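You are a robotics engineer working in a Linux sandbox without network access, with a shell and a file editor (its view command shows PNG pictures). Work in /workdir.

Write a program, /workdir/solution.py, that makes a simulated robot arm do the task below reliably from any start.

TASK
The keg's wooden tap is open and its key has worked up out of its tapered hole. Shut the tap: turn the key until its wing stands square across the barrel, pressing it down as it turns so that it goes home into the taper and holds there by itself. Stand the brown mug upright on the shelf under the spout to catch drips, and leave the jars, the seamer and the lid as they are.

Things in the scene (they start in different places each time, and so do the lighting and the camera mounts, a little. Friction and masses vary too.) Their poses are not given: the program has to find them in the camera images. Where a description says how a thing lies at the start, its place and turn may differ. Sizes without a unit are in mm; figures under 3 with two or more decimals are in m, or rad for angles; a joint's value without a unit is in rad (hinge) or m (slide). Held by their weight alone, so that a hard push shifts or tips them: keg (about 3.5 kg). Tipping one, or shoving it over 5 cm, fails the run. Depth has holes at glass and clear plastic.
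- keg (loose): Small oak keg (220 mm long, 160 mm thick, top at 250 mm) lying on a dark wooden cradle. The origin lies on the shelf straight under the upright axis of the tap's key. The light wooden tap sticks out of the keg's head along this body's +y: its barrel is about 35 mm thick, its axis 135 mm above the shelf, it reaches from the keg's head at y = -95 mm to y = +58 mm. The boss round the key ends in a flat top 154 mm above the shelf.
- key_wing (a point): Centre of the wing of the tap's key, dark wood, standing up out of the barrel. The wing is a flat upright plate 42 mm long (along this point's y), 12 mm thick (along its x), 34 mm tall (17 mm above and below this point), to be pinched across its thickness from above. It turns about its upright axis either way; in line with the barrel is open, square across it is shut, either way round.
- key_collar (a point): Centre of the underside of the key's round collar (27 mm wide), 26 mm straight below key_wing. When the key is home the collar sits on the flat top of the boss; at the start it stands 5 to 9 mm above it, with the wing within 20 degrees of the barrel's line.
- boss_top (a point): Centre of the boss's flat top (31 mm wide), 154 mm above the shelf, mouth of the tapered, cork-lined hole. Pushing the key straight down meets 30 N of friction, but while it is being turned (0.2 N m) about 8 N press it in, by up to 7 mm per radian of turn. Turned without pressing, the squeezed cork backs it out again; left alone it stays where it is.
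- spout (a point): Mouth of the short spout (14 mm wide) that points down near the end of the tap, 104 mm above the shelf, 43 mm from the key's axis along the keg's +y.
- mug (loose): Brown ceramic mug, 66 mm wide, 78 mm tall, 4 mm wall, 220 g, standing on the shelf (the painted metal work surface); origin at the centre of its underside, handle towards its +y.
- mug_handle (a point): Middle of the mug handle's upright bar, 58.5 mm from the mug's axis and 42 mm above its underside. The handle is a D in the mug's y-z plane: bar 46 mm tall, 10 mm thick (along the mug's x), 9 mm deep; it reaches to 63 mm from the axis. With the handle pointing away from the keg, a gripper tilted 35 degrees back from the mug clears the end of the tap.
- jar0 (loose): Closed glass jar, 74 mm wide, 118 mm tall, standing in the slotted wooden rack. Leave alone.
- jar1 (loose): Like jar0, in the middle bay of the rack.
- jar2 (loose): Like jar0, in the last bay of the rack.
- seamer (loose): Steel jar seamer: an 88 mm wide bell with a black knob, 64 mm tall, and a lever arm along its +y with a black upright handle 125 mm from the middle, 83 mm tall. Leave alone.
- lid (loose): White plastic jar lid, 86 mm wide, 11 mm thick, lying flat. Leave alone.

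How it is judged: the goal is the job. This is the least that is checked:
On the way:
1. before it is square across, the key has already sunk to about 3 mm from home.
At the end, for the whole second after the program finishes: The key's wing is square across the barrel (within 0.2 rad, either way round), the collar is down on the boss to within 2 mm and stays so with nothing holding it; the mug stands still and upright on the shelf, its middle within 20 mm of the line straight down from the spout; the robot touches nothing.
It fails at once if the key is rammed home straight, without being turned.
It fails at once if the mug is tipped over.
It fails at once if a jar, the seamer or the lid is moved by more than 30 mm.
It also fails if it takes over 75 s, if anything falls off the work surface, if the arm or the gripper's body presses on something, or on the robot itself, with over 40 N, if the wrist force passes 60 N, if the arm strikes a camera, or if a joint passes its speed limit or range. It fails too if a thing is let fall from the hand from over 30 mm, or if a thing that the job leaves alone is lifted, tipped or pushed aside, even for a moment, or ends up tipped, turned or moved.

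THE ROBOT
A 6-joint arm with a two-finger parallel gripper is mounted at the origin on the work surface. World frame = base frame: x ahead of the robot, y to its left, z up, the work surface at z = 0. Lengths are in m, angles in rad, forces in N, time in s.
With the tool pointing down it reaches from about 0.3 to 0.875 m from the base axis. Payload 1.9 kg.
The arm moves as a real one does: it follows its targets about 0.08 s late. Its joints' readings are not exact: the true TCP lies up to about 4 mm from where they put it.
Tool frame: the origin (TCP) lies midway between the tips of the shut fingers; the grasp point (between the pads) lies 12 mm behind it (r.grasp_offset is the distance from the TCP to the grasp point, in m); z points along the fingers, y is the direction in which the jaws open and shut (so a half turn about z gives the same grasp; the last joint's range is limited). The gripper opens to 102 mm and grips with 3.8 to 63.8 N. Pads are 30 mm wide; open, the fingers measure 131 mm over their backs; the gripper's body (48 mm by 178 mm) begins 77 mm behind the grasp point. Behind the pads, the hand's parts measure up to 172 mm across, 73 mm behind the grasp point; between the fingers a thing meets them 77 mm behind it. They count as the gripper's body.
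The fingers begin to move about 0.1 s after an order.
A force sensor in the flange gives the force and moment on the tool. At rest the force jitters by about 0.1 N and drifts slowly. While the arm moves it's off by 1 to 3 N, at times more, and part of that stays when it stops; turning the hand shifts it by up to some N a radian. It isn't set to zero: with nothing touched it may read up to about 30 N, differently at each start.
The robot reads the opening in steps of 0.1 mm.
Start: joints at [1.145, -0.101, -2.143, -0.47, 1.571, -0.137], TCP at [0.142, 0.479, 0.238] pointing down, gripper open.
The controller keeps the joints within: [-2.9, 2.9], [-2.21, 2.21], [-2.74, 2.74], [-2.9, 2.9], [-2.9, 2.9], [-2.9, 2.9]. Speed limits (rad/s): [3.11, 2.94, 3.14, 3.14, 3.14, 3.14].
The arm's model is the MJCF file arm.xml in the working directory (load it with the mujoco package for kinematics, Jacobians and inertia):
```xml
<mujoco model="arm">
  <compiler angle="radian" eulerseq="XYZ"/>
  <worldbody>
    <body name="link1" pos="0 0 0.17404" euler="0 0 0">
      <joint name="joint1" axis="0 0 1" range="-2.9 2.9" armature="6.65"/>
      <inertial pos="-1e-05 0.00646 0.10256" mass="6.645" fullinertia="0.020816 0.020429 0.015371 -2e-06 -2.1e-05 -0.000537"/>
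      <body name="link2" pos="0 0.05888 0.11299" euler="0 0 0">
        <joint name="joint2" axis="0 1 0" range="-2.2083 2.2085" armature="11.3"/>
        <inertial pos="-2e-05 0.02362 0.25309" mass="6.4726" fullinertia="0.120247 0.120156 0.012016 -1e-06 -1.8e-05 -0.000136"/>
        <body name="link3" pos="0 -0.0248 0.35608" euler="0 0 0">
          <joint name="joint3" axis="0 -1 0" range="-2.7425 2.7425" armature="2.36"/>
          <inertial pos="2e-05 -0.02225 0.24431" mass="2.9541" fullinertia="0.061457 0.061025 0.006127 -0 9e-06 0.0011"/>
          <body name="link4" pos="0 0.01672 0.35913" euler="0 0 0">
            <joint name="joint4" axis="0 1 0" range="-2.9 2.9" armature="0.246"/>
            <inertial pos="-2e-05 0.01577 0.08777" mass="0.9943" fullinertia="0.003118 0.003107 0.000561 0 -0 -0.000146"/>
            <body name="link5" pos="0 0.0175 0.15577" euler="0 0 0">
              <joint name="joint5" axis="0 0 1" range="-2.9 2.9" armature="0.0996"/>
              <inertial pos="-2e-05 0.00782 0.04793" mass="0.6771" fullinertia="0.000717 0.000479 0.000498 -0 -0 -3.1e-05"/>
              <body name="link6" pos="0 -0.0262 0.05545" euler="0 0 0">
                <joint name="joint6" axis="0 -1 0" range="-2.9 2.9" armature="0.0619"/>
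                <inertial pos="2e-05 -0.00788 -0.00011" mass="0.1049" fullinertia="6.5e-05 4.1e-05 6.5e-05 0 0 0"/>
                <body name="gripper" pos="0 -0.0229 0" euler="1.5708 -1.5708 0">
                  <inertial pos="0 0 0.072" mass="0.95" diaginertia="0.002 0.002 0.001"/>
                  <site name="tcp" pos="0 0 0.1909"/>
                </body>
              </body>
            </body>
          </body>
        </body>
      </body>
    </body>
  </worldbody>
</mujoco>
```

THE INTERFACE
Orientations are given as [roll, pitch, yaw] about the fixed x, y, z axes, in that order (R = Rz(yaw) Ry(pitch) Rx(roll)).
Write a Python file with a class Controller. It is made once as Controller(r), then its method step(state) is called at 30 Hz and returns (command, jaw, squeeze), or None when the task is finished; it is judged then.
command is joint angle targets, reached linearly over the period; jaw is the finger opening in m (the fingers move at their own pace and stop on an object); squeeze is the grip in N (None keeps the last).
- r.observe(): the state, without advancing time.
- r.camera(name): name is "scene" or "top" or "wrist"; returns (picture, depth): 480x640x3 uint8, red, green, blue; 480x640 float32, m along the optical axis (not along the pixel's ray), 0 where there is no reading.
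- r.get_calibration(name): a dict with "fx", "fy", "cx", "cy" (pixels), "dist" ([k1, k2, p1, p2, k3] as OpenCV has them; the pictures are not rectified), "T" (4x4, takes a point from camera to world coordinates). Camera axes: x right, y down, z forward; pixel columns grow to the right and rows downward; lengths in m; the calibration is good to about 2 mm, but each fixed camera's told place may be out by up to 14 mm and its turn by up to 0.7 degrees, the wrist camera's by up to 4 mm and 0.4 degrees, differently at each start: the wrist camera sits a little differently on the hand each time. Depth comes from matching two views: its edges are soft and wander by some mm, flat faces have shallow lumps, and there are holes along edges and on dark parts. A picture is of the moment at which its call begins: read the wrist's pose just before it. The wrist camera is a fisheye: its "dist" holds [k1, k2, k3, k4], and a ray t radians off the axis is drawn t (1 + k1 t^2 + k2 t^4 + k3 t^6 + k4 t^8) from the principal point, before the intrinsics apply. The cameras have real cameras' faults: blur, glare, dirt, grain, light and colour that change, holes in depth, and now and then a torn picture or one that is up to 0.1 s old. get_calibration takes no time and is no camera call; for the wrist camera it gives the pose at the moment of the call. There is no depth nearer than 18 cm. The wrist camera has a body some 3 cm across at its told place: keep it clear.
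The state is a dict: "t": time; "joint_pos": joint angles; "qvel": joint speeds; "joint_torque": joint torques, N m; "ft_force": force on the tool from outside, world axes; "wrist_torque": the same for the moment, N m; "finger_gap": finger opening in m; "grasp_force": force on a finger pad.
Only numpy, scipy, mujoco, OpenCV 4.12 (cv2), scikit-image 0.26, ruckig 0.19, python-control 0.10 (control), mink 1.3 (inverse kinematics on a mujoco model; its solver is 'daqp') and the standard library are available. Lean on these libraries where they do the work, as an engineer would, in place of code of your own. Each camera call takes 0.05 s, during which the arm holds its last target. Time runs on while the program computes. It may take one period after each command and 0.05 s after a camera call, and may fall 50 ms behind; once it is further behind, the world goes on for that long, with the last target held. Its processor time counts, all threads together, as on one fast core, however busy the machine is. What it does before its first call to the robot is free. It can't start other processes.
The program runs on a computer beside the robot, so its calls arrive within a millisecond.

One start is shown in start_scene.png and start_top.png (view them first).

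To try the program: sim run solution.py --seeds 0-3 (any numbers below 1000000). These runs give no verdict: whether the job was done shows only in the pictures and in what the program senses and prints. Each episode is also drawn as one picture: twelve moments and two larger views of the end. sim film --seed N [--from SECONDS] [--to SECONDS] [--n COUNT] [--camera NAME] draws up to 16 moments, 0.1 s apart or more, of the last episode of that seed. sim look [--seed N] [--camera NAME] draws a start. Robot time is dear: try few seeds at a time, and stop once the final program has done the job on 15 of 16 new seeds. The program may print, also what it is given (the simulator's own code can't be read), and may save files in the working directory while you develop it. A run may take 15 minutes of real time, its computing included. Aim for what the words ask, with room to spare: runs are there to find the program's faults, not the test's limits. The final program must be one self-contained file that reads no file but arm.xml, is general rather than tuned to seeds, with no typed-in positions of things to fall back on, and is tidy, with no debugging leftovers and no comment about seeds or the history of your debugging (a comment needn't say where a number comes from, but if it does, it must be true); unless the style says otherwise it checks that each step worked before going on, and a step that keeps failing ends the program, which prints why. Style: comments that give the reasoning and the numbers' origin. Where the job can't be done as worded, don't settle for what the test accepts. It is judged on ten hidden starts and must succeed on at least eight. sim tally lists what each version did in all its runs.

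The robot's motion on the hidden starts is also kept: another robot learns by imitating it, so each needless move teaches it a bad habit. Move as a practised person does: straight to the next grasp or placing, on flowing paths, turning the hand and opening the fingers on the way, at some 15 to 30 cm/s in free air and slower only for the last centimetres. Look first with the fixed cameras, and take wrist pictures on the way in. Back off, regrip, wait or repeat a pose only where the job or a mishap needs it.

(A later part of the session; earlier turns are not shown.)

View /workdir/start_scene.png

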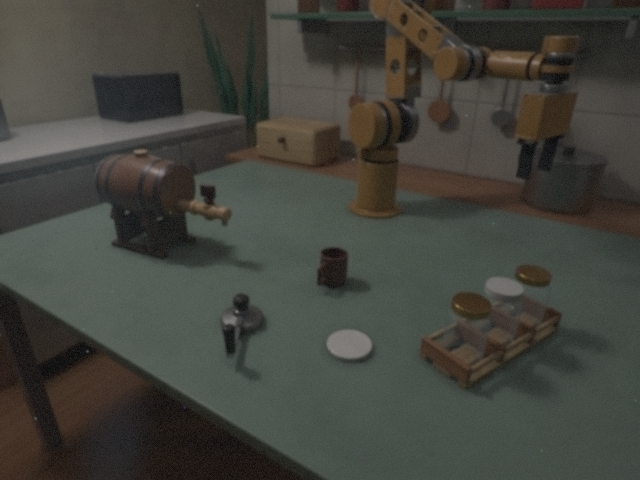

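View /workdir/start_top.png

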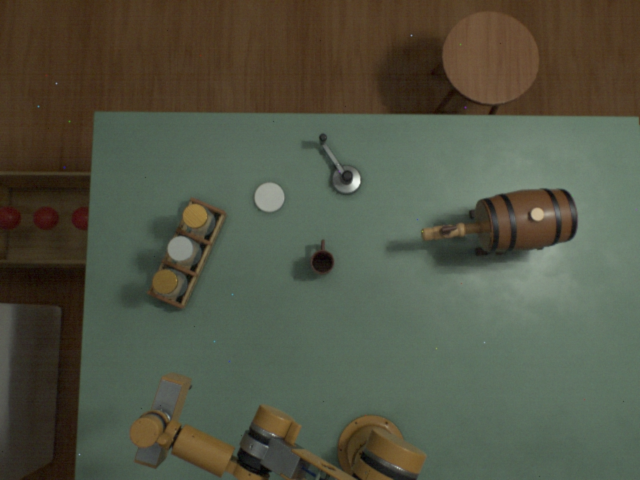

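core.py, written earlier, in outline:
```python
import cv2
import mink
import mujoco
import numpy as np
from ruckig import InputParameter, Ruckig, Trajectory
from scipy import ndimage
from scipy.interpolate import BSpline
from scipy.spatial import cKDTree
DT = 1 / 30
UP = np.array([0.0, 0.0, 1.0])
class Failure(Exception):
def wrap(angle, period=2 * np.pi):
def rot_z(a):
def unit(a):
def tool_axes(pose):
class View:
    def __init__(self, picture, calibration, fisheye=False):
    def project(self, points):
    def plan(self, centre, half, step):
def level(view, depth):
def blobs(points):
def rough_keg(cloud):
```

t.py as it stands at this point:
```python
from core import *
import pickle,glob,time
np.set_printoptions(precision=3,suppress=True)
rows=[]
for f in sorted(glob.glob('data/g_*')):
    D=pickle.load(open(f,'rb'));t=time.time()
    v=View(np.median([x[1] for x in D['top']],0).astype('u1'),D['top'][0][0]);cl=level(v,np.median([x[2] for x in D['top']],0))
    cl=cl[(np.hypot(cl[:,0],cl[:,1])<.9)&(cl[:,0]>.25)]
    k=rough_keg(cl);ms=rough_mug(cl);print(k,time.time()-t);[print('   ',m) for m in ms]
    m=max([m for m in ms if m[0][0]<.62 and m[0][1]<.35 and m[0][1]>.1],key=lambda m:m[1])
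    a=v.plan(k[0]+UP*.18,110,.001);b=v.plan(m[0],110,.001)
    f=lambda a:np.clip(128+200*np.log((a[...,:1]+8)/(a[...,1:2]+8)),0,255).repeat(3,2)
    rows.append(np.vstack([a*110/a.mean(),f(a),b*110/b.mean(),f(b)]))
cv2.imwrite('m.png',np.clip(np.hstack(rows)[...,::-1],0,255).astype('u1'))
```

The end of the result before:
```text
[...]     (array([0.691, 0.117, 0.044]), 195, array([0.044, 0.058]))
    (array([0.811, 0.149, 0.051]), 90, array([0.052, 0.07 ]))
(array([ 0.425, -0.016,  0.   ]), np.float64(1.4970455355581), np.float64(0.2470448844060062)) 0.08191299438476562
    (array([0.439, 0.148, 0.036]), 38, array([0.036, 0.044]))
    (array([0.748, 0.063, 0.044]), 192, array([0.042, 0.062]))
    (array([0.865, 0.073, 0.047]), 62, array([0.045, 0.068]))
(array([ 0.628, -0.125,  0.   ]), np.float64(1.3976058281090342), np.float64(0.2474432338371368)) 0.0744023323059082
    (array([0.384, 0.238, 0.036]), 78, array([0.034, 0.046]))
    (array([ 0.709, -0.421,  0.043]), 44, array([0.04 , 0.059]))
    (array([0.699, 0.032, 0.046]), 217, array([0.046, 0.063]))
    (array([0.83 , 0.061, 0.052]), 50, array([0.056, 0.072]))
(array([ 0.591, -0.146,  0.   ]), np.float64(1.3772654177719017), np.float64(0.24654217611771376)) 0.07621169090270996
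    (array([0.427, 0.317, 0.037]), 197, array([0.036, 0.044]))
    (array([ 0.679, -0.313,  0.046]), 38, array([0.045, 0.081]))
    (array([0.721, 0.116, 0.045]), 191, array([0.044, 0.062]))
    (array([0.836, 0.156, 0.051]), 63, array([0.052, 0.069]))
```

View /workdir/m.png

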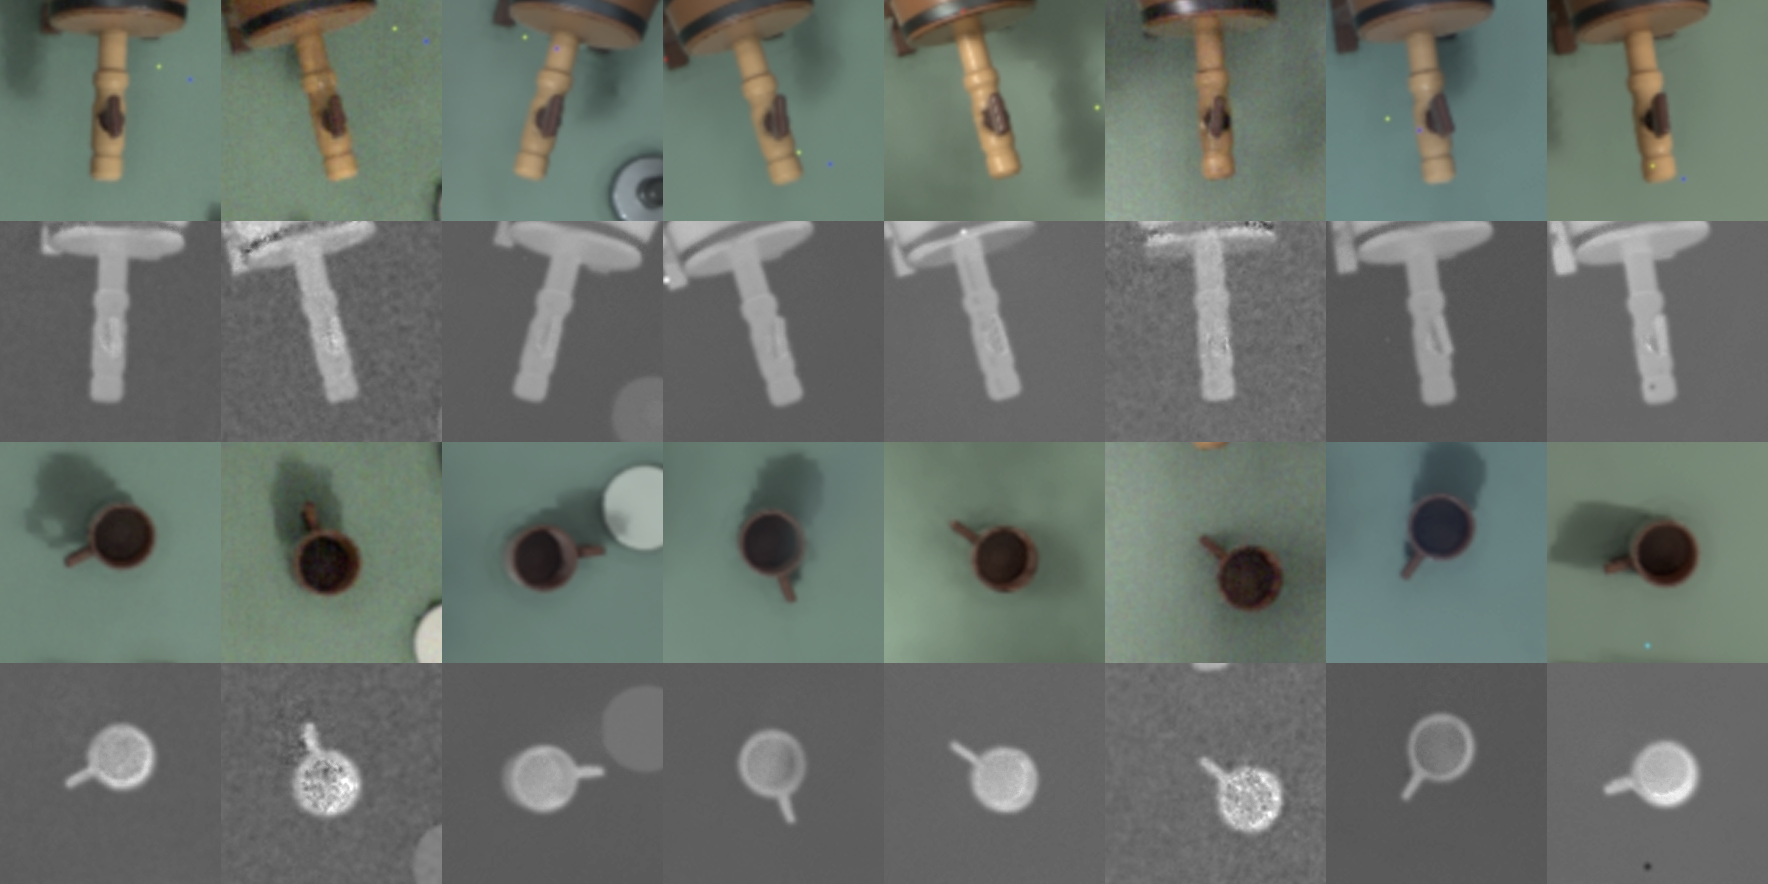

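```bash
cd /workdir; cat >> core.py <<'E'

def box(lo, hi):
    return np.array([[x, y, z] for x in (lo[0], hi[0]) for y in (lo[1], hi[1]) for z in (lo[2], hi[2])])

def post(radius, z0, z1):
    a = np.linspace(0, 2 * np.pi, 24, endpoint=False)
    return np.vstack([np.c_[radius * np.cos(a), radius * np.sin(a), np.full(24, z)] for z in (z0, z1)])

TAP = [post(0.0165, -0.045, 0.058)[:, [2, 0, 1]] + 0.135 * UP, post(0.015, -0.075, 0)[:, [2, 0, 1]] + 0.135 * UP]
KEY = [box((-0.021, -0.006, 0.170), (0.021, 0.006, 0.204)), post(0.0135, 0.161, 0.168)]
MUG = [post(0.033, 0, 0.078), box((0.054, -0.005, 0.019), (0.063, 0.005, 0.065)),
       box((0.03, -0.005, 0.056), (0.06, 0.005, 0.065)), box((0.03, -0.005, 0.019), (0.06, 0.005, 0.028))]

def redness(rgb):
    rgb = cv2.GaussianBlur(rgb, (0, 0), 0.8).clip(0) + 8
    return np.log(rgb[..., 0] / rgb[..., 1])

def find_mug(view, cloud):
    centre, half, step = np.array([0.5, 0, 0.05]), 200, 0.003
    rgb = view.plan(centre, half, step)
    red, green = redness(rgb), rgb[..., 1].clip(0, 255)
    dark = np.log((cv2.medianBlur(green.astype(np.uint8), 61) + 8.0) / (green + 8))
    look = np.clip(np.minimum((red - np.median(red)) / 0.2, dark / 0.4), 0, 1).astype(np.float32)
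    disc = cv2.circle(np.zeros((41, 41), np.float32), (20, 20), 11, 1, -1)
    score = cv2.matchTemplate(look, disc / disc.sum() - (1 - disc) / (1 - disc).sum(), cv2.TM_CCORR)
    o=[]
    for _ in range(3):
        _, best, _, at = cv2.minMaxLoc(score)
        place = centre[:2] + (np.array(at) + 20 - half) * step
        near = cloud[np.linalg.norm(cloud[:, :2] - place, axis=1) < 0.04, 2]
        o.append((place,round(best,2),np.percentile(near,95) if len(near) else 0))
        cv2.circle(score, at, 20, 0, -1)
    return o

class Arm:
    def __init__(self, grasp_offset):
        self.model = mujoco.MjModel.from_xml_path("arm.xml")
        self.config = mink.Configuration(self.model)
        self.task = mink.FrameTask("tcp", "site", position_cost=1.0, orientation_cost=0.3)
        self.grasp_offset = grasp_offset
    def forward(self, q):
        self.config.update(q)
        T = self.config.get_transform_frame_to_world("tcp", "site").as_matrix()
        return T[:3, 3] - self.grasp_offset * T[:3, 2], T[:3, :3]
    def inverse(self, pose, q, rounds=2):
        R = tool_axes(pose)
        self.task.set_target(mink.SE3.from_rotation_and_translation(mink.SO3.from_matrix(R), pose[:3] + self.grasp_offset * R[:, 2]))
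        self.config.update(q)
        for _ in range(rounds):
            self.config.integrate_inplace(mink.solve_ik(self.config, [self.task], 1.0, "daqp", 1e-6, limits=[]), 1.0)
        return self.config.q

def curve(controls, n=120):
    k = min(3, len(controls) - 1)
    knots = np.r_[np.zeros(k), np.linspace(0, 1, len(controls) - k + 1), np.ones(k)]
    return BSpline(knots, np.array(controls), k)(np.linspace(0, 1, n))
E
cat > hover.py <<'E'
import sys; sys.path.insert(0,'/workdir')
from core import *
import pickle,time
class Controller:
    def __init__(s,r):
        s.r=r;s.arm=Arm(r.grasp_offset);s.g=s.run();s.D={'shots':[],'log':[]}
    def step(s,st):
        s.st=st;s.D['log'].append(st);return next(s.g,None)
    def shot(s,tag,n='wrist'):
        st=s.r.observe();c=s.r.get_calibration(n);im,d=s.r.camera(n);s.D['shots'].append((tag,st,c,im,d));return im,d,c
    def go(s,C,T,jaw,tag,at):
        P=curve(C,400);N=int(T*30)
        for i in range(1,N+8):
            u=min(i/N,1);p=P[int(round(399*(3*u*u-2*u**3)))];s.q=s.arm.inverse(p,s.q)
            if i-N in at: s.shot(tag)
            yield s.q,jaw,20
    def run(s):
        s.shot('start')
        F=[s.shot('top','top') for _ in range(3)]
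        v=View(np.median([x[0] for x in F],0).astype('u1'),F[0][2]);cl=level(v,np.median([x[1] for x in F],0))
        k,yaw,_=rough_keg(cl[np.hypot(cl[:,0],cl[:,1])<1.1]);m=find_mug(v,cl);print(k,yaw,m);m=m[0][0]
        s.q=s.st['joint_pos'];p,R=s.arm.forward(s.q);p0=np.r_[p,np.arctan2(R[1,0],R[0,0]),0]
        side=yaw if int(k[0]*1e4)%2 else yaw-np.pi
        a=np.r_[k[:2],.228,side,0];U=np.array([0,0,1,0,0])
        yield from s.go([p0,(p0+a)/2+U*.07+[.05,.05,0,0,0],a+U*.13,a],4,.06,'key',[-40,-32,-24,-16,-8,7])
        b=a.copy();b[3]=yaw-np.pi/2;b[2]=.25
        yield from s.go([a,b],1.5,.06,'keyx',[7])
        g=np.r_[m,.055,-np.pi/2,np.pi/4];z=np.r_[tool_axes(g)[:,2],0,0]
        yield from s.go([b,b+U*.06,g-z*.25,g-z*.16,g-z*.065],3,.102,'mug',[-32,-24,-16,-8,7])
        pickle.dump(s.D,open('data/h_%d.pkl'%time.time_ns(),'wb'))
E
cat > t.py <<'E'
from core import *
import pickle,glob,time
np.set_printoptions(precision=3,suppress=True)
for f in sorted(glob.glob('data/g_*')):
    D=pickle.load(open(f,'rb'));t=time.time()
    v=View(np.median([x[1] for x in D['top']],0).astype('u1'),D['top'][0][0]);cl=level(v,np.median([x[2] for x in D['top']],0))
    print(find_mug(v,cl),rough_keg(cl[np.hypot(cl[:,0],cl[:,1])<1.1])[0])
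A=Arm(.0115);q=D['state']['joint_pos'];p,R=A.forward(q);t=time.time();print(A.inverse(np.r_[p,np.arctan2(R[1,0],R[0,0]),0],q),time.time()-t)
print(A.inverse(np.r_[.45,.25,.055,-1.57,.78],np.array([.5,.3,-2,-.5,1.57,-1.5]),8))
E
python t.py
```

```text
[(array([0.431, 0.261]), 0.89, np.float64(0.042043358667298275)), (array([ 0.971, -0.447]), 0.68, np.float64(0.0021965255190241574)), (array([ 0.617, -0.375]), 0.61, np.float64(0.20191710356849452))] [ 0.535 -0.044  0.   ]
[(array([0.551, 0.165]), 0.9, np.float64(0.0406572605356629)), (array([ 0.434, -0.345]), 0.57, np.float64(0.2404671379325079)), (array([ 0.968, -0.444]), 0.57, np.float64(0.00852100693600024))] [ 0.536 -0.036  0.   ]
[(array([0.581, 0.234]), 0.89, np.float64(0.04608341052601258)), (array([ 0.761, -0.348]), 0.56, np.float64(0.0395628020184125)), (array([0.071, 0.54 ]), 0.52, np.float64(0.43603028390360016))] [ 0.61  -0.035  0.   ]
[(array([0.464, 0.234]), 0.87, np.float64(0.0377009508479862)), (array([ 0.971, -0.252]), 0.63, np.float64(0.004792236506050671)), (array([0.083, 0.54 ]), 0.55, np.float64(0.4316670956792785))] [ 0.57 -0.16  0.  ]
[(array([0.455, 0.237]), 0.92, np.float64(0.03667287004900024)), (array([ 0.464, -0.432]), 0.59, np.float64(0.21901223785449303)), (array([ 0.956, -0.255]), 0.54, np.float64(0.007271707801264965))] [ 0.492 -0.097  0.   ]
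[(array([0.473, 0.174]), 0.9, np.float64(0.032121407253051015)), (array([-0.022, -0.096]), 0.61, np.float64(0.0642616145542606)), (array([ 0.962, -0.249]), 0.6, np.float64(0.001473723281120178))] [ 0.425 -0.016  0.   ]
[(array([0.389, 0.213]), 0.77, np.float64(0.03557245009138965)), (array([ 0.959, -0.45 ]), 0.64, np.float64(-0.0009534371704848175)), (array([0.074, 0.54 ]), 0.61, np.float64(0.43445983354654916))] [ 0.628 -0.125  0.   ]
[(array([0.434, 0.318]), 0.9, np.float64(0.040242510451423685)), (array([ 0.956, -0.444]), 0.68, np.float64(0.0049108459321711255)), (array([ 0.608, -0.498]), 0.62, np.float64(0.18983146577771678))] [ 0.591 -0.146  0.   ]
[ 1.145 -0.102 -2.143 -0.471  1.571 -0.137] 0.0005857944488525391
[ 0.628  0.543 -1.872 -0.318  0.965 -3.918]
```

```bash
cd /workdir; sim run hover.py --seeds 2-5; cat > t.py <<'E'
from core import *
import pickle,glob,time
rows=[]
for f in sorted(glob.glob('data/h_*')):
    D=pickle.load(open(f,'rb'))
    S=[s for s in D['shots'] if s[0] not in('top','start')]
    rows.append(np.hstack([cv2.resize(S[i][3][150:310,240:400],None,fx=1.75,fy=1.75,interpolation=cv2.INTER_CUBIC) for i in (1,3,5,6,7,9,11)]))
cv2.imwrite('m.png',np.vstack(rows)[...,::-1])
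E
python t.py
```

View /workdir/m.png

```text
seed 2: ran (11.4 s, 0.1 s of it while the program computed)
  peaks (forces smoothed over 0.04 s; joint_speed as a share of its limit): {'wrist_N': 1.33, 'joint_speed': 0.72}
  printed:
    [ 0.53536898 -0.03483511  0.        ] 1.2974168010410079 [(array([0.551, 0.165]), 0.9, np.float64(0.04094677160005224)), (array([ 0.968, -0.444]), 0.57, np.float64(0.009886124560999307)), (array([ 0.434, -0.345]), 0.57, np.float64(0.2402461764173976))]
seed 3: ran (11.41 s, 0.11 s of it while the program computed)
  peaks (forces smoothed over 0.04 s; joint_speed as a share of its limit): {'wrist_N': 1.35, 'joint_speed': 0.94}
  printed:
    [ 0.53463955 -0.04497583  0.        ] 1.6056404484376652 [(array([0.428, 0.261]), 0.89, np.float64(0.04191572362149159)), (array([ 0.968, -0.444]), 0.68, np.float64(0.0025083293812340627)), (array([ 0.617, -0.375]), 0.61, np.float64(0.20727836038632258))]
seed 4: ran (11.4 s, 0.1 s of it while the program computed)
  peaks (forces smoothed over 0.04 s; joint_speed as a share of its limit): {'wrist_N': 1.4, 'joint_speed': 0.85}
  printed:
    [ 0.49168392 -0.0993522   0.        ] 1.2780887117610382 [(array([0.455, 0.237]), 0.92, np.float64(0.03478849997423561)), (array([ 0.467, -0.432]), 0.58, np.float64(0.22198371293573)), (array([0.701, 0.123]), 0.53, np.float64(0.05490139970737351))]
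seed 5: ran (11.37 s, 0.07 s of it while the program computed)
  peaks (forces smoothed over 0.04 s; joint_speed as a share of its limit): {'wrist_N': 1.59, 'joint_speed': 0.93}
  printed:
    [ 0.62910673 -0.12382468  0.        ] 1.3908898523594129 [(array([0.389, 0.213]), 0.77, np.float64(0.036783661147061296)), (array([ 0.956, -0.45 ]), 0.64, np.float64(0.0015594442966275323)), (array([0.071, 0.54 ]), 0.61, np.float64(0.43394009631446195))]
seed 2 drawn, picture: /workdir/pics/film_12_2.png
seed 3 drawn, picture: /workdir/pics/film_12_3.png
seed 4 drawn, picture: /workdir/pics/film_12_4.png
seed 5 drawn, picture: /workdir/pics/film_12_5.png
4 run
```

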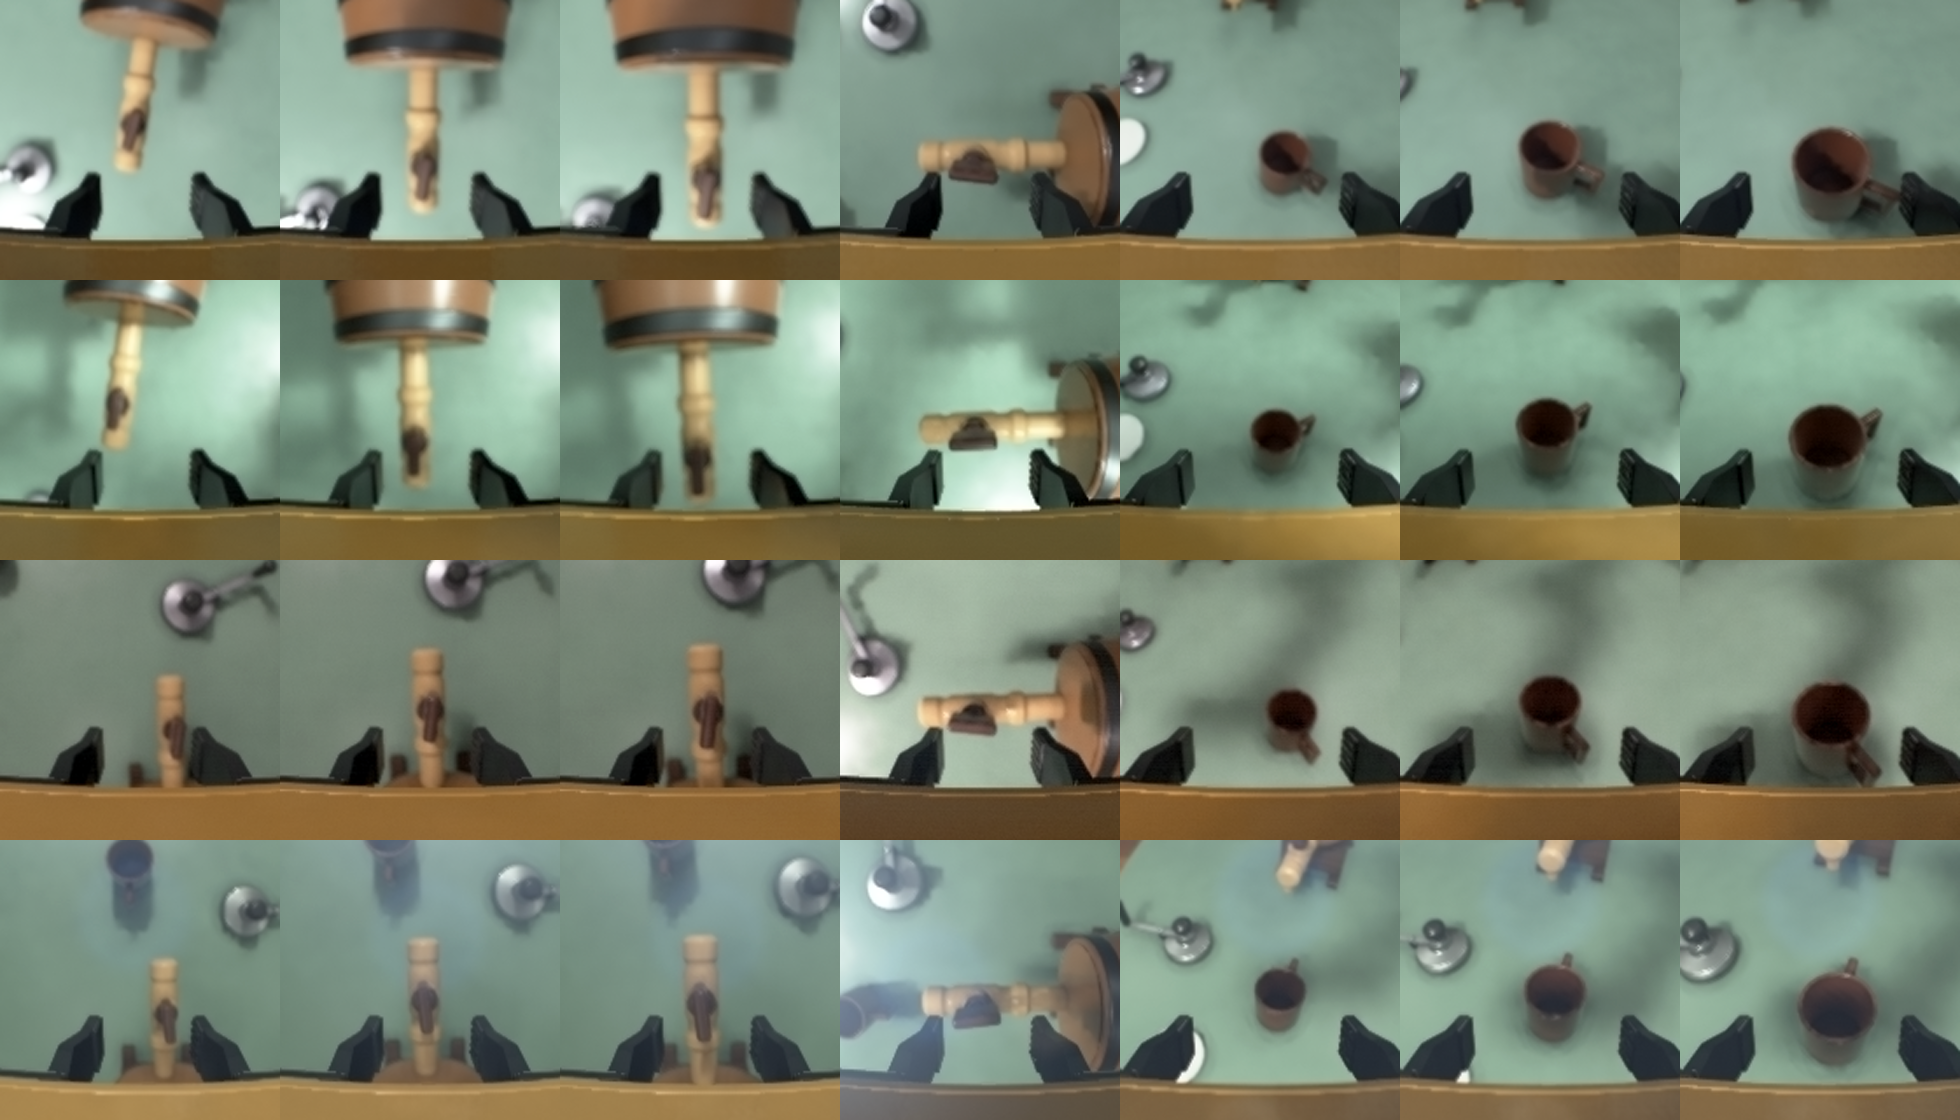

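```bash
cd /workdir; cat >> core.py <<'E'

def rod(radius, x0, x1):
    return post(radius, x0, x1)[:, [2, 0, 1]] + 0.135 * UP

def shadow(view, solids, place, yaw, height, half, step):
    fine = 4
    canvas = np.zeros(((2 * half + 1) * fine,) * 2, np.uint8)
    for solid in solids:
        p = solid @ rot_z(yaw).T + place
        p = view.eye + (p - view.eye) * ((view.eye[2] - height) / (view.eye[2] - p[:, 2:]))
        cells = ((p - place)[:, :2] / step + half + 0.5) * fine - 0.5
        cv2.fillConvexPoly(canvas, cv2.convexHull(cells.round().astype(np.int32)), 255)
    return cv2.resize(canvas, (2 * half + 1,) * 2, interpolation=cv2.INTER_AREA).astype(np.float32) / 255

def vertex(a, i):
    if not 0 < i < len(a) - 1: return 0.0
    return 0.5 * (a[i - 1] - a[i + 1]) / min(a[i - 1] - 2 * a[i] + a[i + 1], -1e-9)

def darkness(rgb):
    return -np.log(rgb[..., 1].clip(0) + 8)

def brownness(rgb):
    return redness(rgb) + 0.3 * darkness(rgb)

def match(view, feature, solids, watch, hide, place, yaws, height, size, reach, step=0.0015):
    half, margin = round(size / step), round(reach / step)
    centre = place + height * UP
    image = feature(view.plan(centre, half + margin, step))
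    g = np.arange(-half, half + 1) * step
    x, y = np.meshgrid(g, g)
    seen = view.project(centre + np.dstack([x, y, 0 * x]))[..., 1] < (278 if view.fisheye else 480)
    scores, shifts = [], []
    for yaw in yaws:
        shape, mask, hidden = (shadow(view, s, place, yaw, height, half, step) for s in (solids, watch, hide))
        mask = (mask > 0.5) & seen & ((hidden < 0.5) | (shape > 0.5))
        score = np.nan_to_num(cv2.matchTemplate(image, shape, cv2.TM_CCOEFF_NORMED, mask=mask.astype(np.uint8)), posinf=0,neginf=0)
        _, best, _, (i, j) = cv2.minMaxLoc(score)
        scores.append(best)
        shifts.append([i + vertex(score[j], i) - margin, j + vertex(score[:, i], j) - margin, 0])
    k = int(np.argmax(scores))
    at = k + vertex(scores, k)
    index = np.arange(len(yaws))
    shift = np.array([np.interp(at, index, s) for s in np.transpose(shifts)])
    return place + step * shift, np.interp(at, index, yaws), scores[k]

TAP = [rod(0.0165, -0.045, 0.058), rod(0.015, -0.095, 0)]
def fit_tap(view, place, yaws, reach):
    return match(view, redness, TAP+KEY[1:], [rod(0.028, -0.055, 0.072)], [], place, yaws, 0.135, 0.08, reach)
def fit_wing(view, place, yaws, reach):
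    return match(view, darkness, KEY, [box((-0.027, -0.014, 0.16), (0.027, 0.014, 0.204))], [], place, yaws, 0.185, 0.045, reach,0.001)
def fit_mug(view, place, yaws, reach):
    return match(view, brownness, MUG, [post(0.075, 0.04, 0.06)], [], place, yaws, 0.06, 0.085, reach,.002)
def fit_rim(view, place, yaw, reach):
    return match(view, brownness, [post(0.033, 0.078, 0.078)], [post(0.043, 0.078, 0.078)], MUG, place, [yaw], 0.078, 0.046, reach)

def tips(view, arm, q, gap):
    p, R = arm.forward(q); tcp = p + arm.grasp_offset * R[:, 2]
    step = 0.00025
    x, y = np.meshgrid(np.arange(-0.005, 0.025, step), np.arange(-0.012, 0.018, step), indexing='ij')
    out=[];ims=[]
    for side in (-1, 1):
        uv = view.project(tcp + x[..., None] * R[:, 0] + side * (gap / 2 + y[..., None]) * R[:, 1]).astype(np.float32)
        g = cv2.remap(view.picture[..., 1], uv, None, cv2.INTER_LINEAR)
        dark = g < (np.percentile(g, 5) + np.percentile(g, 60)) / 2
        lab,n=ndimage.label(dark); dark=lab==np.bincount(lab[dark]).argmax()
        top = np.percentile(x[dark], 99)
        inner = np.percentile(y[dark & (x > top - 0.008)], 2)
        out.append((top, side * inner));ims.append(g)
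    return np.array(out)
E
cat > t.py <<'E'
from core import *
import pickle,glob,time
np.set_printoptions(precision=1,suppress=True,linewidth=200)
A=Arm(.0115);dg=np.degrees;rad=np.radians
T=[]
for f in sorted(glob.glob('data/g_*')):
    D=pickle.load(open(f,'rb'));c,im,_=D['wrist'][0];t=tips(View(im,c,True),A,D['state']['joint_pos'],.102)*1e3;T.append(t.mean(0));print(t.ravel(),t.mean(0))
print(np.mean(T,0))
for f in sorted(glob.glob('data/h_*')):
    D=pickle.load(open(f,'rb'));F=[s for s in D['shots'] if s[0]=='top']
    s=D['shots'][0];t=tips(View(s[3],s[2],True),A,s[1]['joint_pos'],.102).mean(0)-[.0095,0]
    v=View(np.median([x[3] for x in F],0).astype('u1'),F[0][2]);cl=level(v,np.median([x[4] for x in F],0))
    k,yaw,_=rough_keg(cl[np.hypot(cl[:,0],cl[:,1])<1.1]);m=np.r_[find_mug(v,cl)[0][0],0]
    print('\nrough',k*1e3,dg(yaw),t*1e3)
    def P(n,r): print(' ',n,r[0][:2]*1e3,'%.1f %.2f'%(dg(r[1]),r[2]),end=' |')
    r=fit_tap(v,k,yaw+rad(np.arange(-6,7,2)),.012);P('tap',r);k,yaw=r[:2]
    P('wing',fit_wing(v,k,yaw+rad(np.arange(-28,29,7)),.003))
    r=fit_mug(v,m,rad(np.arange(0,361,10)),.008);P('mug',r);m,h=r[:2];P('rim',fit_rim(v,m,h,.008));print()
    for s in D['shots'][4:]:
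        w=View(s[3],s[2],True);p,R=A.forward(s[1]['joint_pos']);w.eye=w.eye-R[:,:2]@t;t0=time.time()
        print(s[0],'z%.0f'%(p[2]*1e3),end='')
        if s[0]!='mug':
            r=fit_tap(w,k,yaw+rad([-4,0,4]),.03);r=fit_tap(w,r[0],yaw+rad([-3,0,3]),.005);P('tap',r);P('wing',fit_wing(w,r[0],yaw+rad(np.arange(-28,29,7)),.005))
        else:
            r=fit_rim(w,m,h,.025);P('rim',r);P('rim',fit_rim(w,r[0],h,.005));P('mug',fit_mug(w,r[0],h+rad([-10,0,10]),.008))
        print('%.3f'%(time.time()-t0))
E
python t.py
```

```text
[12.3 -2.  12.3  2.5] [12.3  0.3]
[10.3 -0.3 10.   2. ] [10.1  0.9]
[10.5 -4.5 11.3 -0.7] [10.9 -2.6]
[ 9.8 -0.5 10.5  3.3] [10.1  1.4]
[13.5 -1.  14.8  1.3] [14.1  0.1]
[11.3 -1.5 12.   4. ] [11.6  1.3]
[15.5 -0.3 15.8  2.5] [15.6  1.1]
[12.  -2.8 12.5  1.3] [12.3 -0.8]
[12.1  0.2]

rough [534.6 -45.    0. ] 91.99642111097108 [2.8 0.3]
  tap [538.3 -38.3] 92.8 0.95 |  wing [535.4 -38.7] 79.5 0.78 |  mug [428.4 261.1] 152.7 0.91 |  rim [428.  260.7] 152.7 0.90 |
key z301  tap [533.7 -33.7] 92.7 0.91 |  wing [529.7 -33.5] 78.6 0.81 |0.044
key z288  tap [534.  -34.1] 92.9 0.92 |  wing [530.8 -33.1] 80.8 0.83 |0.044
key z272  tap [534.4 -34.7] 92.7 0.91 |  wing [530.9 -34.6] 84.0 0.83 |0.044
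key z253  tap [534.6 -35. ] 92.7 0.92 |  wing [531.2 -35. ] 85.8 0.85 |0.044
key z237  tap [534.5 -35.7] 92.7 0.92 |  wing [531.1 -35.3] 85.3 0.84 |0.043
key z228  tap [534.6 -37.5] 92.7 0.92 |  wing [531.3 -35.4] 86.7 0.84 |0.044
keyx z250  tap [527.2 -38.1] 93.8 0.88 |  wing [530.1 -36.7] 85.7 0.87 |0.043
mug z201  rim [420.8 272.7] 152.7 0.86 |  rim [420.8 272.7] 152.7 0.86 |  mug [420.9 268.1] 153.9 0.87 |0.013
mug z174  rim [421.5 272.9] 152.7 0.85 |  rim [421.4 272.9] 152.7 0.85 |  mug [421.3 268.4] 153.0 0.87 |0.013
mug z144  rim [421.7 272.6] 152.7 0.86 |  rim [421.7 272.6] 152.7 0.87 |  mug [421.4 268.7] 151.5 0.87 |0.013
mug z118  rim [421.7 271.8] 152.7 0.85 |  rim [421.7 271.8] 152.7 0.86 |  mug [421.7 268.4] 151.7 0.85 |0.013
mug z101  rim [421.7 271. ] 152.7 0.86 |  rim [421.7 271. ] 152.7 0.87 |  mug [420.9 268.4] 152.5 0.83 |0.013

rough [491.7 -99.4   0. ] 73.22908902721987 [4.6 0.1]
  tap [493.8 -94. ] 75.1 0.95 |  wing [496.1 -91. ] 73.9 0.80 |  mug [454.3 236.2] 213.2 0.92 |  rim [453.  235.5] 213.2 0.91 |
key z301  tap [498.8 -88.9] 76.5 0.91 |  wing [501.3 -85.5] 76.1 0.86 |0.043
key z288  tap [499.7 -89.8] 76.3 0.91 |  wing [502.7 -86.9] 77.0 0.86 |0.043
key z272  tap [499.9 -90.8] 76.2 0.92 |  wing [503.7 -87. ] 78.1 0.84 |0.043
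key z253  tap [500.  -93.6] 75.5 0.91 |  wing [503.  -89.7] 75.5 0.84 |0.043
key z237  tap [499.8 -92.5] 75.7 0.91 |  wing [502.9 -89.1] 78.8 0.84 |0.043
key z228  tap [499.7 -93.9] 75.5 0.90 |  wing [502.3 -89.5] 79.1 0.84 |0.043
keyx z250  tap [494.4 -93. ] 76.2 0.91 |  wing [499.4 -91.4] 80.9 0.80 |0.043
mug z201  rim [452.  245.6] 213.2 0.75 |  rim [451.9 245.8] 213.2 0.76 |  mug [451.2 245.7] 223.2 0.76 |0.013
mug z174  rim [452.3 247. ] 213.2 0.75 |  rim [452.3 247. ] 213.2 0.76 |  mug [451.8 246.7] 223.2 0.76 |0.013
mug z144  rim [452.2 246.5] 213.2 0.76 |  rim [452.2 246.5] 213.2 0.77 |  mug [451.7 246.4] 223.2 0.76 |0.013
mug z118  rim [452.1 245.7] 213.2 0.76 |  rim [452.2 245.7] 213.2 0.76 |  mug [451.8 245.2] 223.2 0.76 |0.013
mug z101  rim [452.2 245. ] 213.2 0.78 |  rim [452.1 244.9] 213.2 0.78 |  mug [451.9 244.5] 223.2 0.74 |0.013

rough [ 629.1 -123.8    0. ] 79.69211830776854 [6.1 1.1]
  tap [ 631.5 -118.2] 82.4 0.94 |  wing [ 631.6 -118.7] 78.9 0.84 |  mug [387.6 210.7] 126.8 0.93 |  rim [387.  210.7] 126.8 0.93 |
key z301  tap [ 629.2 -110.5] 79.4 0.82 |  wing [ 634.2 -115.2] 67.1 0.59 |0.044
key z289  tap [ 631.3 -118.3] 83.2 0.91 |  wing [ 632.  -113.3] 75.9 0.59 |0.044
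key z271  tap [ 631.3 -117.9] 82.8 0.92 |  wing [ 633.7 -115.8] 76.6 0.77 |0.044
key z253  tap [ 631.2 -117.3] 82.5 0.92 |  wing [ 633.9 -115.6] 73.3 0.77 |0.044
key z238  tap [ 631.2 -117.2] 82.6 0.92 |  wing [ 633.6 -115.4] 74.9 0.76 |0.044
key z228  tap [ 631.2 -117.2] 82.6 0.92 |  wing [ 633.4 -115.4] 74.5 0.77 |0.043
keyx z249  tap [ 626.6 -116.1] 83.6 0.90 |  wing [ 630.9 -114.6] 76.2 0.76 |0.043
mug z202  rim [386.5 220.8] 126.8 0.79 |  rim [386.5 220.8] 126.8 0.79 |  mug [386.3 215.2] 123.4 0.80 |0.013
mug z174  rim [385.9 221.3] 126.8 0.82 |  rim [385.8 221.4] 126.8 0.82 |  mug [385.7 217.4] 122.1 0.80 |0.013
mug z144  rim [385.6 221.1] 126.8 0.80 |  rim [385.5 221.2] 126.8 0.81 |  mug [385.3 218.4] 122.0 0.79 |0.013
mug z118  rim [385.4 220.6] 126.8 0.80 |  rim [385.4 220.6] 126.8 0.81 |  mug [384.1 215.3] 116.8 0.79 |0.013
mug z101  rim [385.5 220.1] 126.8 0.80 |  rim [385.5 220.1] 126.8 0.81 |  mug [384.7 215.6] 116.8 0.78 |0.013

rough [535.4 -34.8   0. ] 74.33650696901418 [0.6 0.9]
  tap [539.7 -29.2] 75.7 0.95 |  wing [537.8 -31.5] 77.7 0.85 |  mug [550. 165.] 251.8 0.91 |  rim [548.3 165.4] 251.8 0.88 |
key z301  tap [531.7 -30. ] 74.6 0.88 |  wing [536.7 -31.4] 61.8 0.49 |0.045
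key z288  tap [532.2 -32. ] 75.6 0.91 |  wing [531.8 -30.2] 82.0 0.80 |0.044
key z272  tap [533.6 -32. ] 76.1 0.91 |  wing [533.5 -33.1] 81.2 0.80 |0.044
key z253  tap [532.3 -31.2] 75.9 0.92 |  wing [532.2 -32.3] 81.8 0.81 |0.044
key z237  tap [532.3 -31. ] 75.9 0.92 |  wing [532.6 -32.4] 82.9 0.81 |0.044
key z228  tap [532.2 -31. ] 76.0 0.92 |  wing [532.5 -31.6] 81.3 0.81 |0.045
keyx z250  tap [528.8 -25.2] 76.2 0.82 |  wing [531.7 -28.7] 83.4 0.81 |0.045
mug z202  rim [540.6 177.2] 251.8 0.90 |  rim [540.6 177.1] 251.8 0.91 |  mug [540.6 173.3] 252.2 0.92 |0.013
mug z174  rim [541.1 178.1] 251.8 0.90 |  rim [541.  178.1] 251.8 0.90 |  mug [540.8 174.7] 252.9 0.90 |0.013
mug z144  rim [541.5 177.5] 251.8 0.90 |  rim [541.4 177.7] 251.8 0.90 |  mug [541.6 174.6] 252.7 0.90 |0.013
mug z118  rim [542.  176.7] 251.8 0.90 |  rim [541.9 176.6] 251.8 0.90 |  mug [542.2 173.5] 251.7 0.88 |0.013
mug z101  rim [542.  176.1] 251.8 0.90 |  rim [542. 176.] 251.8 0.90 |  mug [542.1 173.4] 252.3 0.86 |0.013
```

```bash
cd /workdir; python -c "import matplotlib; print(matplotlib.__version__)"; cat > t2.py <<'E'
from core import *
import pickle,glob
np.set_printoptions(precision=2,suppress=True,linewidth=200)
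A=Arm(.0115)
D=pickle.load(open(sorted(glob.glob('data/h_*'))[1],'rb'))
for i,s in enumerate(D['log']):
    if i%6==0 or 76<i<100: print('%.3f'%s['t'],s['qvel'],s['ft_force'],s['wrist_torque'],A.forward(s['joint_pos'])[0]*1e3,'%.4f'%s['finger_gap'])
E
python t2.py
```

View /workdir/pics/film_12_5.png

```text
3.11.2
0.000 [-0.  0. -0. -0. -0.  0.] [-11.64  -1.08  -3.46] [ 0.01  0.36 -0.12] [142.31 479.14 249.8 ] 0.1020
0.500 [-0.08 -0.08 -0.05  0.02 -0.    0.15] [-11.83   0.02  -3.25] [ 0.07  0.39 -0.11] [143.86 477.99 250.9 ] 0.0834
0.700 [-0.21 -0.19 -0.11  0.09  0.    0.28] [-12.63  -0.23  -3.78] [ 0.05  0.4  -0.13] [154.59 465.92 253.4 ] 0.0605
0.900 [-0.35 -0.3  -0.15  0.16 -0.    0.5 ] [-10.03   1.35  -4.2 ] [ 0.07  0.38 -0.13] [173.52 444.75 258.49] 0.0600
1.100 [-0.44 -0.34 -0.14  0.2  -0.    0.56] [-11.23   1.31  -2.24] [ 0.06  0.37 -0.15] [198.55 415.2  265.53] 0.0600
1.300 [-0.59 -0.39 -0.12  0.25 -0.    0.66] [-11.79   2.11  -3.21] [ 0.07  0.36 -0.14] [228.8  376.72 273.73] 0.0600
1.500 [-0.69 -0.35 -0.08  0.26 -0.    0.67] [-10.45   1.34  -6.75] [ 0.08  0.34 -0.12] [261.3  332.47 282.66] 0.0600
1.700 [-0.77 -0.25 -0.01  0.23 -0.    0.7 ] [-12.04   1.78  -4.3 ] [ 0.1   0.31 -0.11] [295.31 282.68 291.72] 0.0600
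1.900 [-0.82 -0.1   0.05  0.15 -0.    0.69] [-9.97  3.46 -2.74] [ 0.09  0.3  -0.08] [328.93 228.25 298.8 ] 0.0600
2.100 [-0.8   0.05  0.11  0.05 -0.    0.7 ] [-11.19   2.2   -2.29] [ 0.1   0.29 -0.05] [361.28 173.1  305.61] 0.0600
2.300 [-0.7   0.2   0.14 -0.03  0.    0.68] [-9.64  3.94 -4.22] [ 0.07  0.26 -0.01] [390.79 117.94 309.58] 0.0600
2.500 [-0.58  0.27  0.15 -0.12  0.    0.65] [-8.37  1.65 -4.02] [ 0.09  0.23 -0.01] [415.94  68.59 310.4 ] 0.0600
2.700 [-0.48  0.32  0.15 -0.18 -0.    0.61] [-7.88  2.15 -4.09] [0.08 0.23 0.02] [438.32  22.03 307.98] 0.0600
2.867 [-0.36  0.31  0.11 -0.2   0.    0.5 ] [-8.33  2.5  -4.34] [0.04 0.21 0.04] [453.26 -10.79 303.17] 0.0600
2.900 [-0.35  0.31  0.11 -0.2  -0.    0.52] [-7.86  3.72 -1.84] [0.04 0.21 0.06] [455.87 -16.62 301.99] 0.0600
2.933 [-0.34  0.31  0.1  -0.21  0.    0.5 ] [-8.69  4.43 -2.24] [0.05 0.21 0.06] [458.47 -22.38 300.74] 0.0600
3.017 [-0.16  0.18  0.03 -0.09  0.    0.21] [-8.48  2.13 -4.45] [-0.03  0.22  0.05] [462.98 -33.81 296.89] 0.0600
3.050 [-0.15  0.16  0.04 -0.14 -0.    0.35] [-8.49  2.89 -5.43] [0.07 0.25 0.05] [464.07 -36.4  295.83] 0.0600
3.083 [-0.17  0.18  0.05 -0.19 -0.    0.35] [-8.21  3.64 -4.33] [0.09 0.24 0.05] [465.68 -39.28 295.26] 0.0600
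3.117 [-0.2   0.22  0.06 -0.21  0.    0.38] [-8.47  4.14 -2.21] [0.09 0.23 0.06] [467.6  -42.7  294.68] 0.0600
3.150 [-0.23  0.25  0.06 -0.23  0.    0.4 ] [-7.89  3.52 -1.93] [0.1  0.23 0.06] [469.66 -46.67 293.73] 0.0600
3.183 [-0.24  0.27  0.05 -0.23  0.    0.37] [-6.02  2.61 -1.65] [0.03 0.2  0.04] [471.63 -50.94 292.24] 0.0600
3.217 [-0.23  0.28  0.04 -0.22 -0.    0.35] [-6.58  3.46 -2.17] [0.05 0.21 0.06] [473.39 -55.16 290.29] 0.0600
3.250 [-0.21  0.27  0.02 -0.22  0.    0.33] [-7.13  3.34 -4.01] [0.02 0.22 0.06] [474.93 -59.18 288.09] 0.0600
3.333 [-0.1   0.15  0.   -0.1   0.    0.14] [-6.39  1.5  -3.44] [-0.02  0.21  0.07] [477.45 -66.82 282.58] 0.0600
3.367 [-0.09  0.13  0.   -0.16  0.    0.23] [-6.64  3.45 -3.17] [0.05 0.23 0.06] [478.14 -68.52 281.26] 0.0600
3.400 [-0.1   0.15  0.   -0.23 -0.    0.24] [-6.64  3.13 -2.97] [0.08 0.22 0.06] [479.36 -70.42 280.45] 0.0600
3.433 [-0.12  0.18  0.01 -0.25  0.    0.24] [-5.9   1.91 -2.97] [0.04 0.19 0.07] [480.87 -72.74 279.54] 0.0600
3.467 [-0.13  0.2  -0.   -0.23 -0.    0.22] [-6.87  2.29 -3.79] [0.05 0.21 0.05] [482.24 -75.22 278.07] 0.0600
3.500 [-0.13  0.22 -0.   -0.23  0.    0.22] [-7.49  2.86 -3.11] [0.04 0.2  0.07] [483.51 -77.76 276.24] 0.0600
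3.533 [-0.12  0.22 -0.01 -0.23 -0.    0.2 ] [-7.41  3.03 -2.61] [0.04 0.22 0.06] [484.71 -80.27 274.21] 0.0600
3.567 [-0.12  0.22 -0.03 -0.24  0.    0.2 ] [-6.19  2.09 -2.15] [0.02 0.2  0.06] [485.78 -82.66 271.9 ] 0.0600
3.650 [-0.06  0.12 -0.04 -0.1   0.    0.08] [-7.58  2.7  -5.53] [0.02 0.2  0.06] [486.78 -86.91 265.54] 0.0600
3.683 [-0.05  0.11 -0.04 -0.17 -0.    0.13] [-7.66  2.38 -3.75] [0.04 0.24 0.07] [487.02 -87.86 263.9 ] 0.0600
3.717 [-0.05  0.12 -0.05 -0.23 -0.    0.12] [-7.07  2.45 -2.25] [0.03 0.22 0.07] [487.72 -88.96 262.7 ] 0.0600
3.750 [-0.06  0.13 -0.06 -0.23  0.    0.12] [-7.32  2.48 -2.15] [0.05 0.22 0.07] [488.5  -90.19 261.36] 0.0600
3.850 [-0.05  0.15 -0.08 -0.21  0.    0.09] [-7.67  2.19 -2.59] [0.02 0.22 0.06] [489.79 -93.57 255.16] 0.0600
4.100 [-0.02  0.09 -0.07 -0.18  0.    0.04] [-7.42  1.78 -3.5 ] [0.02 0.22 0.09] [491.42 -97.79 242.85] 0.0600
4.350 [-0.    0.03 -0.03 -0.09 -0.    0.  ] [-7.41  1.58 -3.47] [0.01 0.21 0.08] [491.42 -99.07 232.23] 0.0600
4.550 [-0.    0.03 -0.02 -0.03  0.    0.  ] [-7.09  2.33 -3.69] [0.01 0.22 0.08] [491.63 -99.26 228.33] 0.0600
4.750 [ 0. -0.  0. -0. -0. -0.] [-7.14  2.3  -3.07] [0.02 0.22 0.07] [491.62 -99.3  227.78] 0.0600
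5.000 [-0.   -0.01  0.   -0.   -0.   -0.38] [-7.26  2.42 -3.2 ] [0.03 0.2  0.06] [491.61 -99.32 227.81] 0.0600
5.200 [-0.   -0.02  0.02  0.04 -0.   -0.99] [-7.39  1.97 -4.03] [0.02 0.21 0.06] [491.53 -99.29 229.44] 0.0600
5.400 [-0.   -0.03  0.03  0.06  0.   -1.38] [-8.35  2.74 -4.13] [0.06 0.21 0.05] [491.58 -99.32 232.92] 0.0600
5.600 [-0.   -0.04  0.04  0.07 -0.   -1.55] [-7.94  3.78 -3.81] [0.06 0.24 0.03] [491.59 -99.32 237.12] 0.0600
5.800 [-0.   -0.03  0.03  0.07 -0.   -1.49] [-8.75  2.75 -2.76] [ 0.07  0.24 -0.01] [491.63 -99.33 241.55] 0.0600
6.000 [ 0.   -0.03  0.03  0.06 -0.   -1.24] [-10.1    2.05  -4.29] [ 0.09  0.26 -0.04] [491.64 -99.34 245.47] 0.0600
6.200 [ 0.   -0.02  0.02  0.03 -0.   -0.71] [-10.03   3.51  -3.42] [ 0.1   0.27 -0.05] [491.68 -99.34 248.38] 0.0600
6.400 [ 0.   -0.    0.    0.01 -0.   -0.09] [-10.58   1.68  -3.23] [ 0.06  0.29 -0.07] [491.65 -99.33 249.53] 0.0600
6.650 [ 0. -0.  0.  0. -0.  0.] [-10.69   2.13  -3.37] [ 0.07  0.29 -0.07] [491.65 -99.35 249.78] 0.0600
6.850 [ 0.   -0.06  0.05  0.1  -0.    0.03] [-10.58   2.69  -4.23] [ 0.08  0.28 -0.06] [491.38 -99.25 252.35] 0.0878
7.050 [ 0.09 -0.14  0.    0.06  0.    0.23] [-10.42   2.05  -3.34] [ 0.04  0.28 -0.06] [491.34 -95.73 262.64] 0.1018
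7.250 [ 0.28 -0.24 -0.2  -0.18 -0.04  0.66] [-10.4    1.43  -4.06] [ 0.04  0.29 -0.06] [490.46 -77.17 274.72] 0.1020
7.450 [ 0.67 -0.26 -0.41 -0.54 -0.25  1.35] [-10.8    1.92  -3.69] [ 0.07  0.36 -0.07] [487.51 -35.42 282.27] 0.1020
7.650 [ 1.15  0.06 -0.28 -0.59 -0.69  2.  ] [-9.98  5.13 -2.64] [ 0.18  0.45 -0.04] [482.44  32.79 282.07] 0.1020
7.850 [ 1.41  0.63  0.37  0.22 -1.03  2.55] [-9.02  2.33 -2.71] [ 0.32  0.5  -0.06] [474.97 121.83 271.04] 0.1020
8.050 [ 1.07  0.98  1.23  1.47 -0.67  2.52] [-8.34  2.2  -3.23] [ 0.51  0.48 -0.1 ] [467.   215.8  251.74] 0.1020
8.250 [ 0.48  0.95  1.29  1.41 -0.12  1.63] [-7.72  4.34 -3.1 ] [ 0.69  0.37 -0.09] [461.37 290.77 230.3 ] 0.1020
8.450 [0.17 0.66 0.82 0.82 0.06 0.9 ] [-9.68  3.61 -4.4 ] [ 0.74  0.29 -0.13] [458.47 331.34 208.44] 0.1020
8.700 [0.   0.23 0.21 0.17 0.03 0.33] [-7.7   3.03 -4.48] [ 0.72  0.24 -0.14] [456.37 343.93 187.09] 0.1020
8.950 [-0.05  0.04 -0.12 -0.15 -0.01  0.05] [-7.27  3.58 -4.88] [ 0.76  0.21 -0.15] [454.38 337.54 162.14] 0.1020
9.150 [-0.11  0.01 -0.37 -0.38 -0.05 -0.06] [-7.26  3.33 -3.4 ] [ 0.79  0.19 -0.15] [455.11 323.29 143.78] 0.1020
9.400 [-0.1   0.   -0.36 -0.39 -0.06 -0.1 ] [-8.12  3.99 -4.68] [ 0.79  0.19 -0.14] [455.6  305.92 124.36] 0.1020
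9.650 [-0.05  0.01 -0.17 -0.24 -0.04 -0.06] [-7.01  2.88 -3.86] [ 0.77  0.15 -0.12] [455.7  290.76 109.22] 0.1020
9.850 [-0.02  0.01 -0.04 -0.06 -0.01 -0.01] [-7.69  2.08 -5.18] [ 0.76  0.18 -0.13] [454.73 282.95 101.1 ] 0.1020
10.100 [ 0.  0.  0. -0. -0.  0.] [-7.38  3.18 -4.77] [ 0.77  0.17 -0.13] [455.04 282.81 100.86] 0.1020
```

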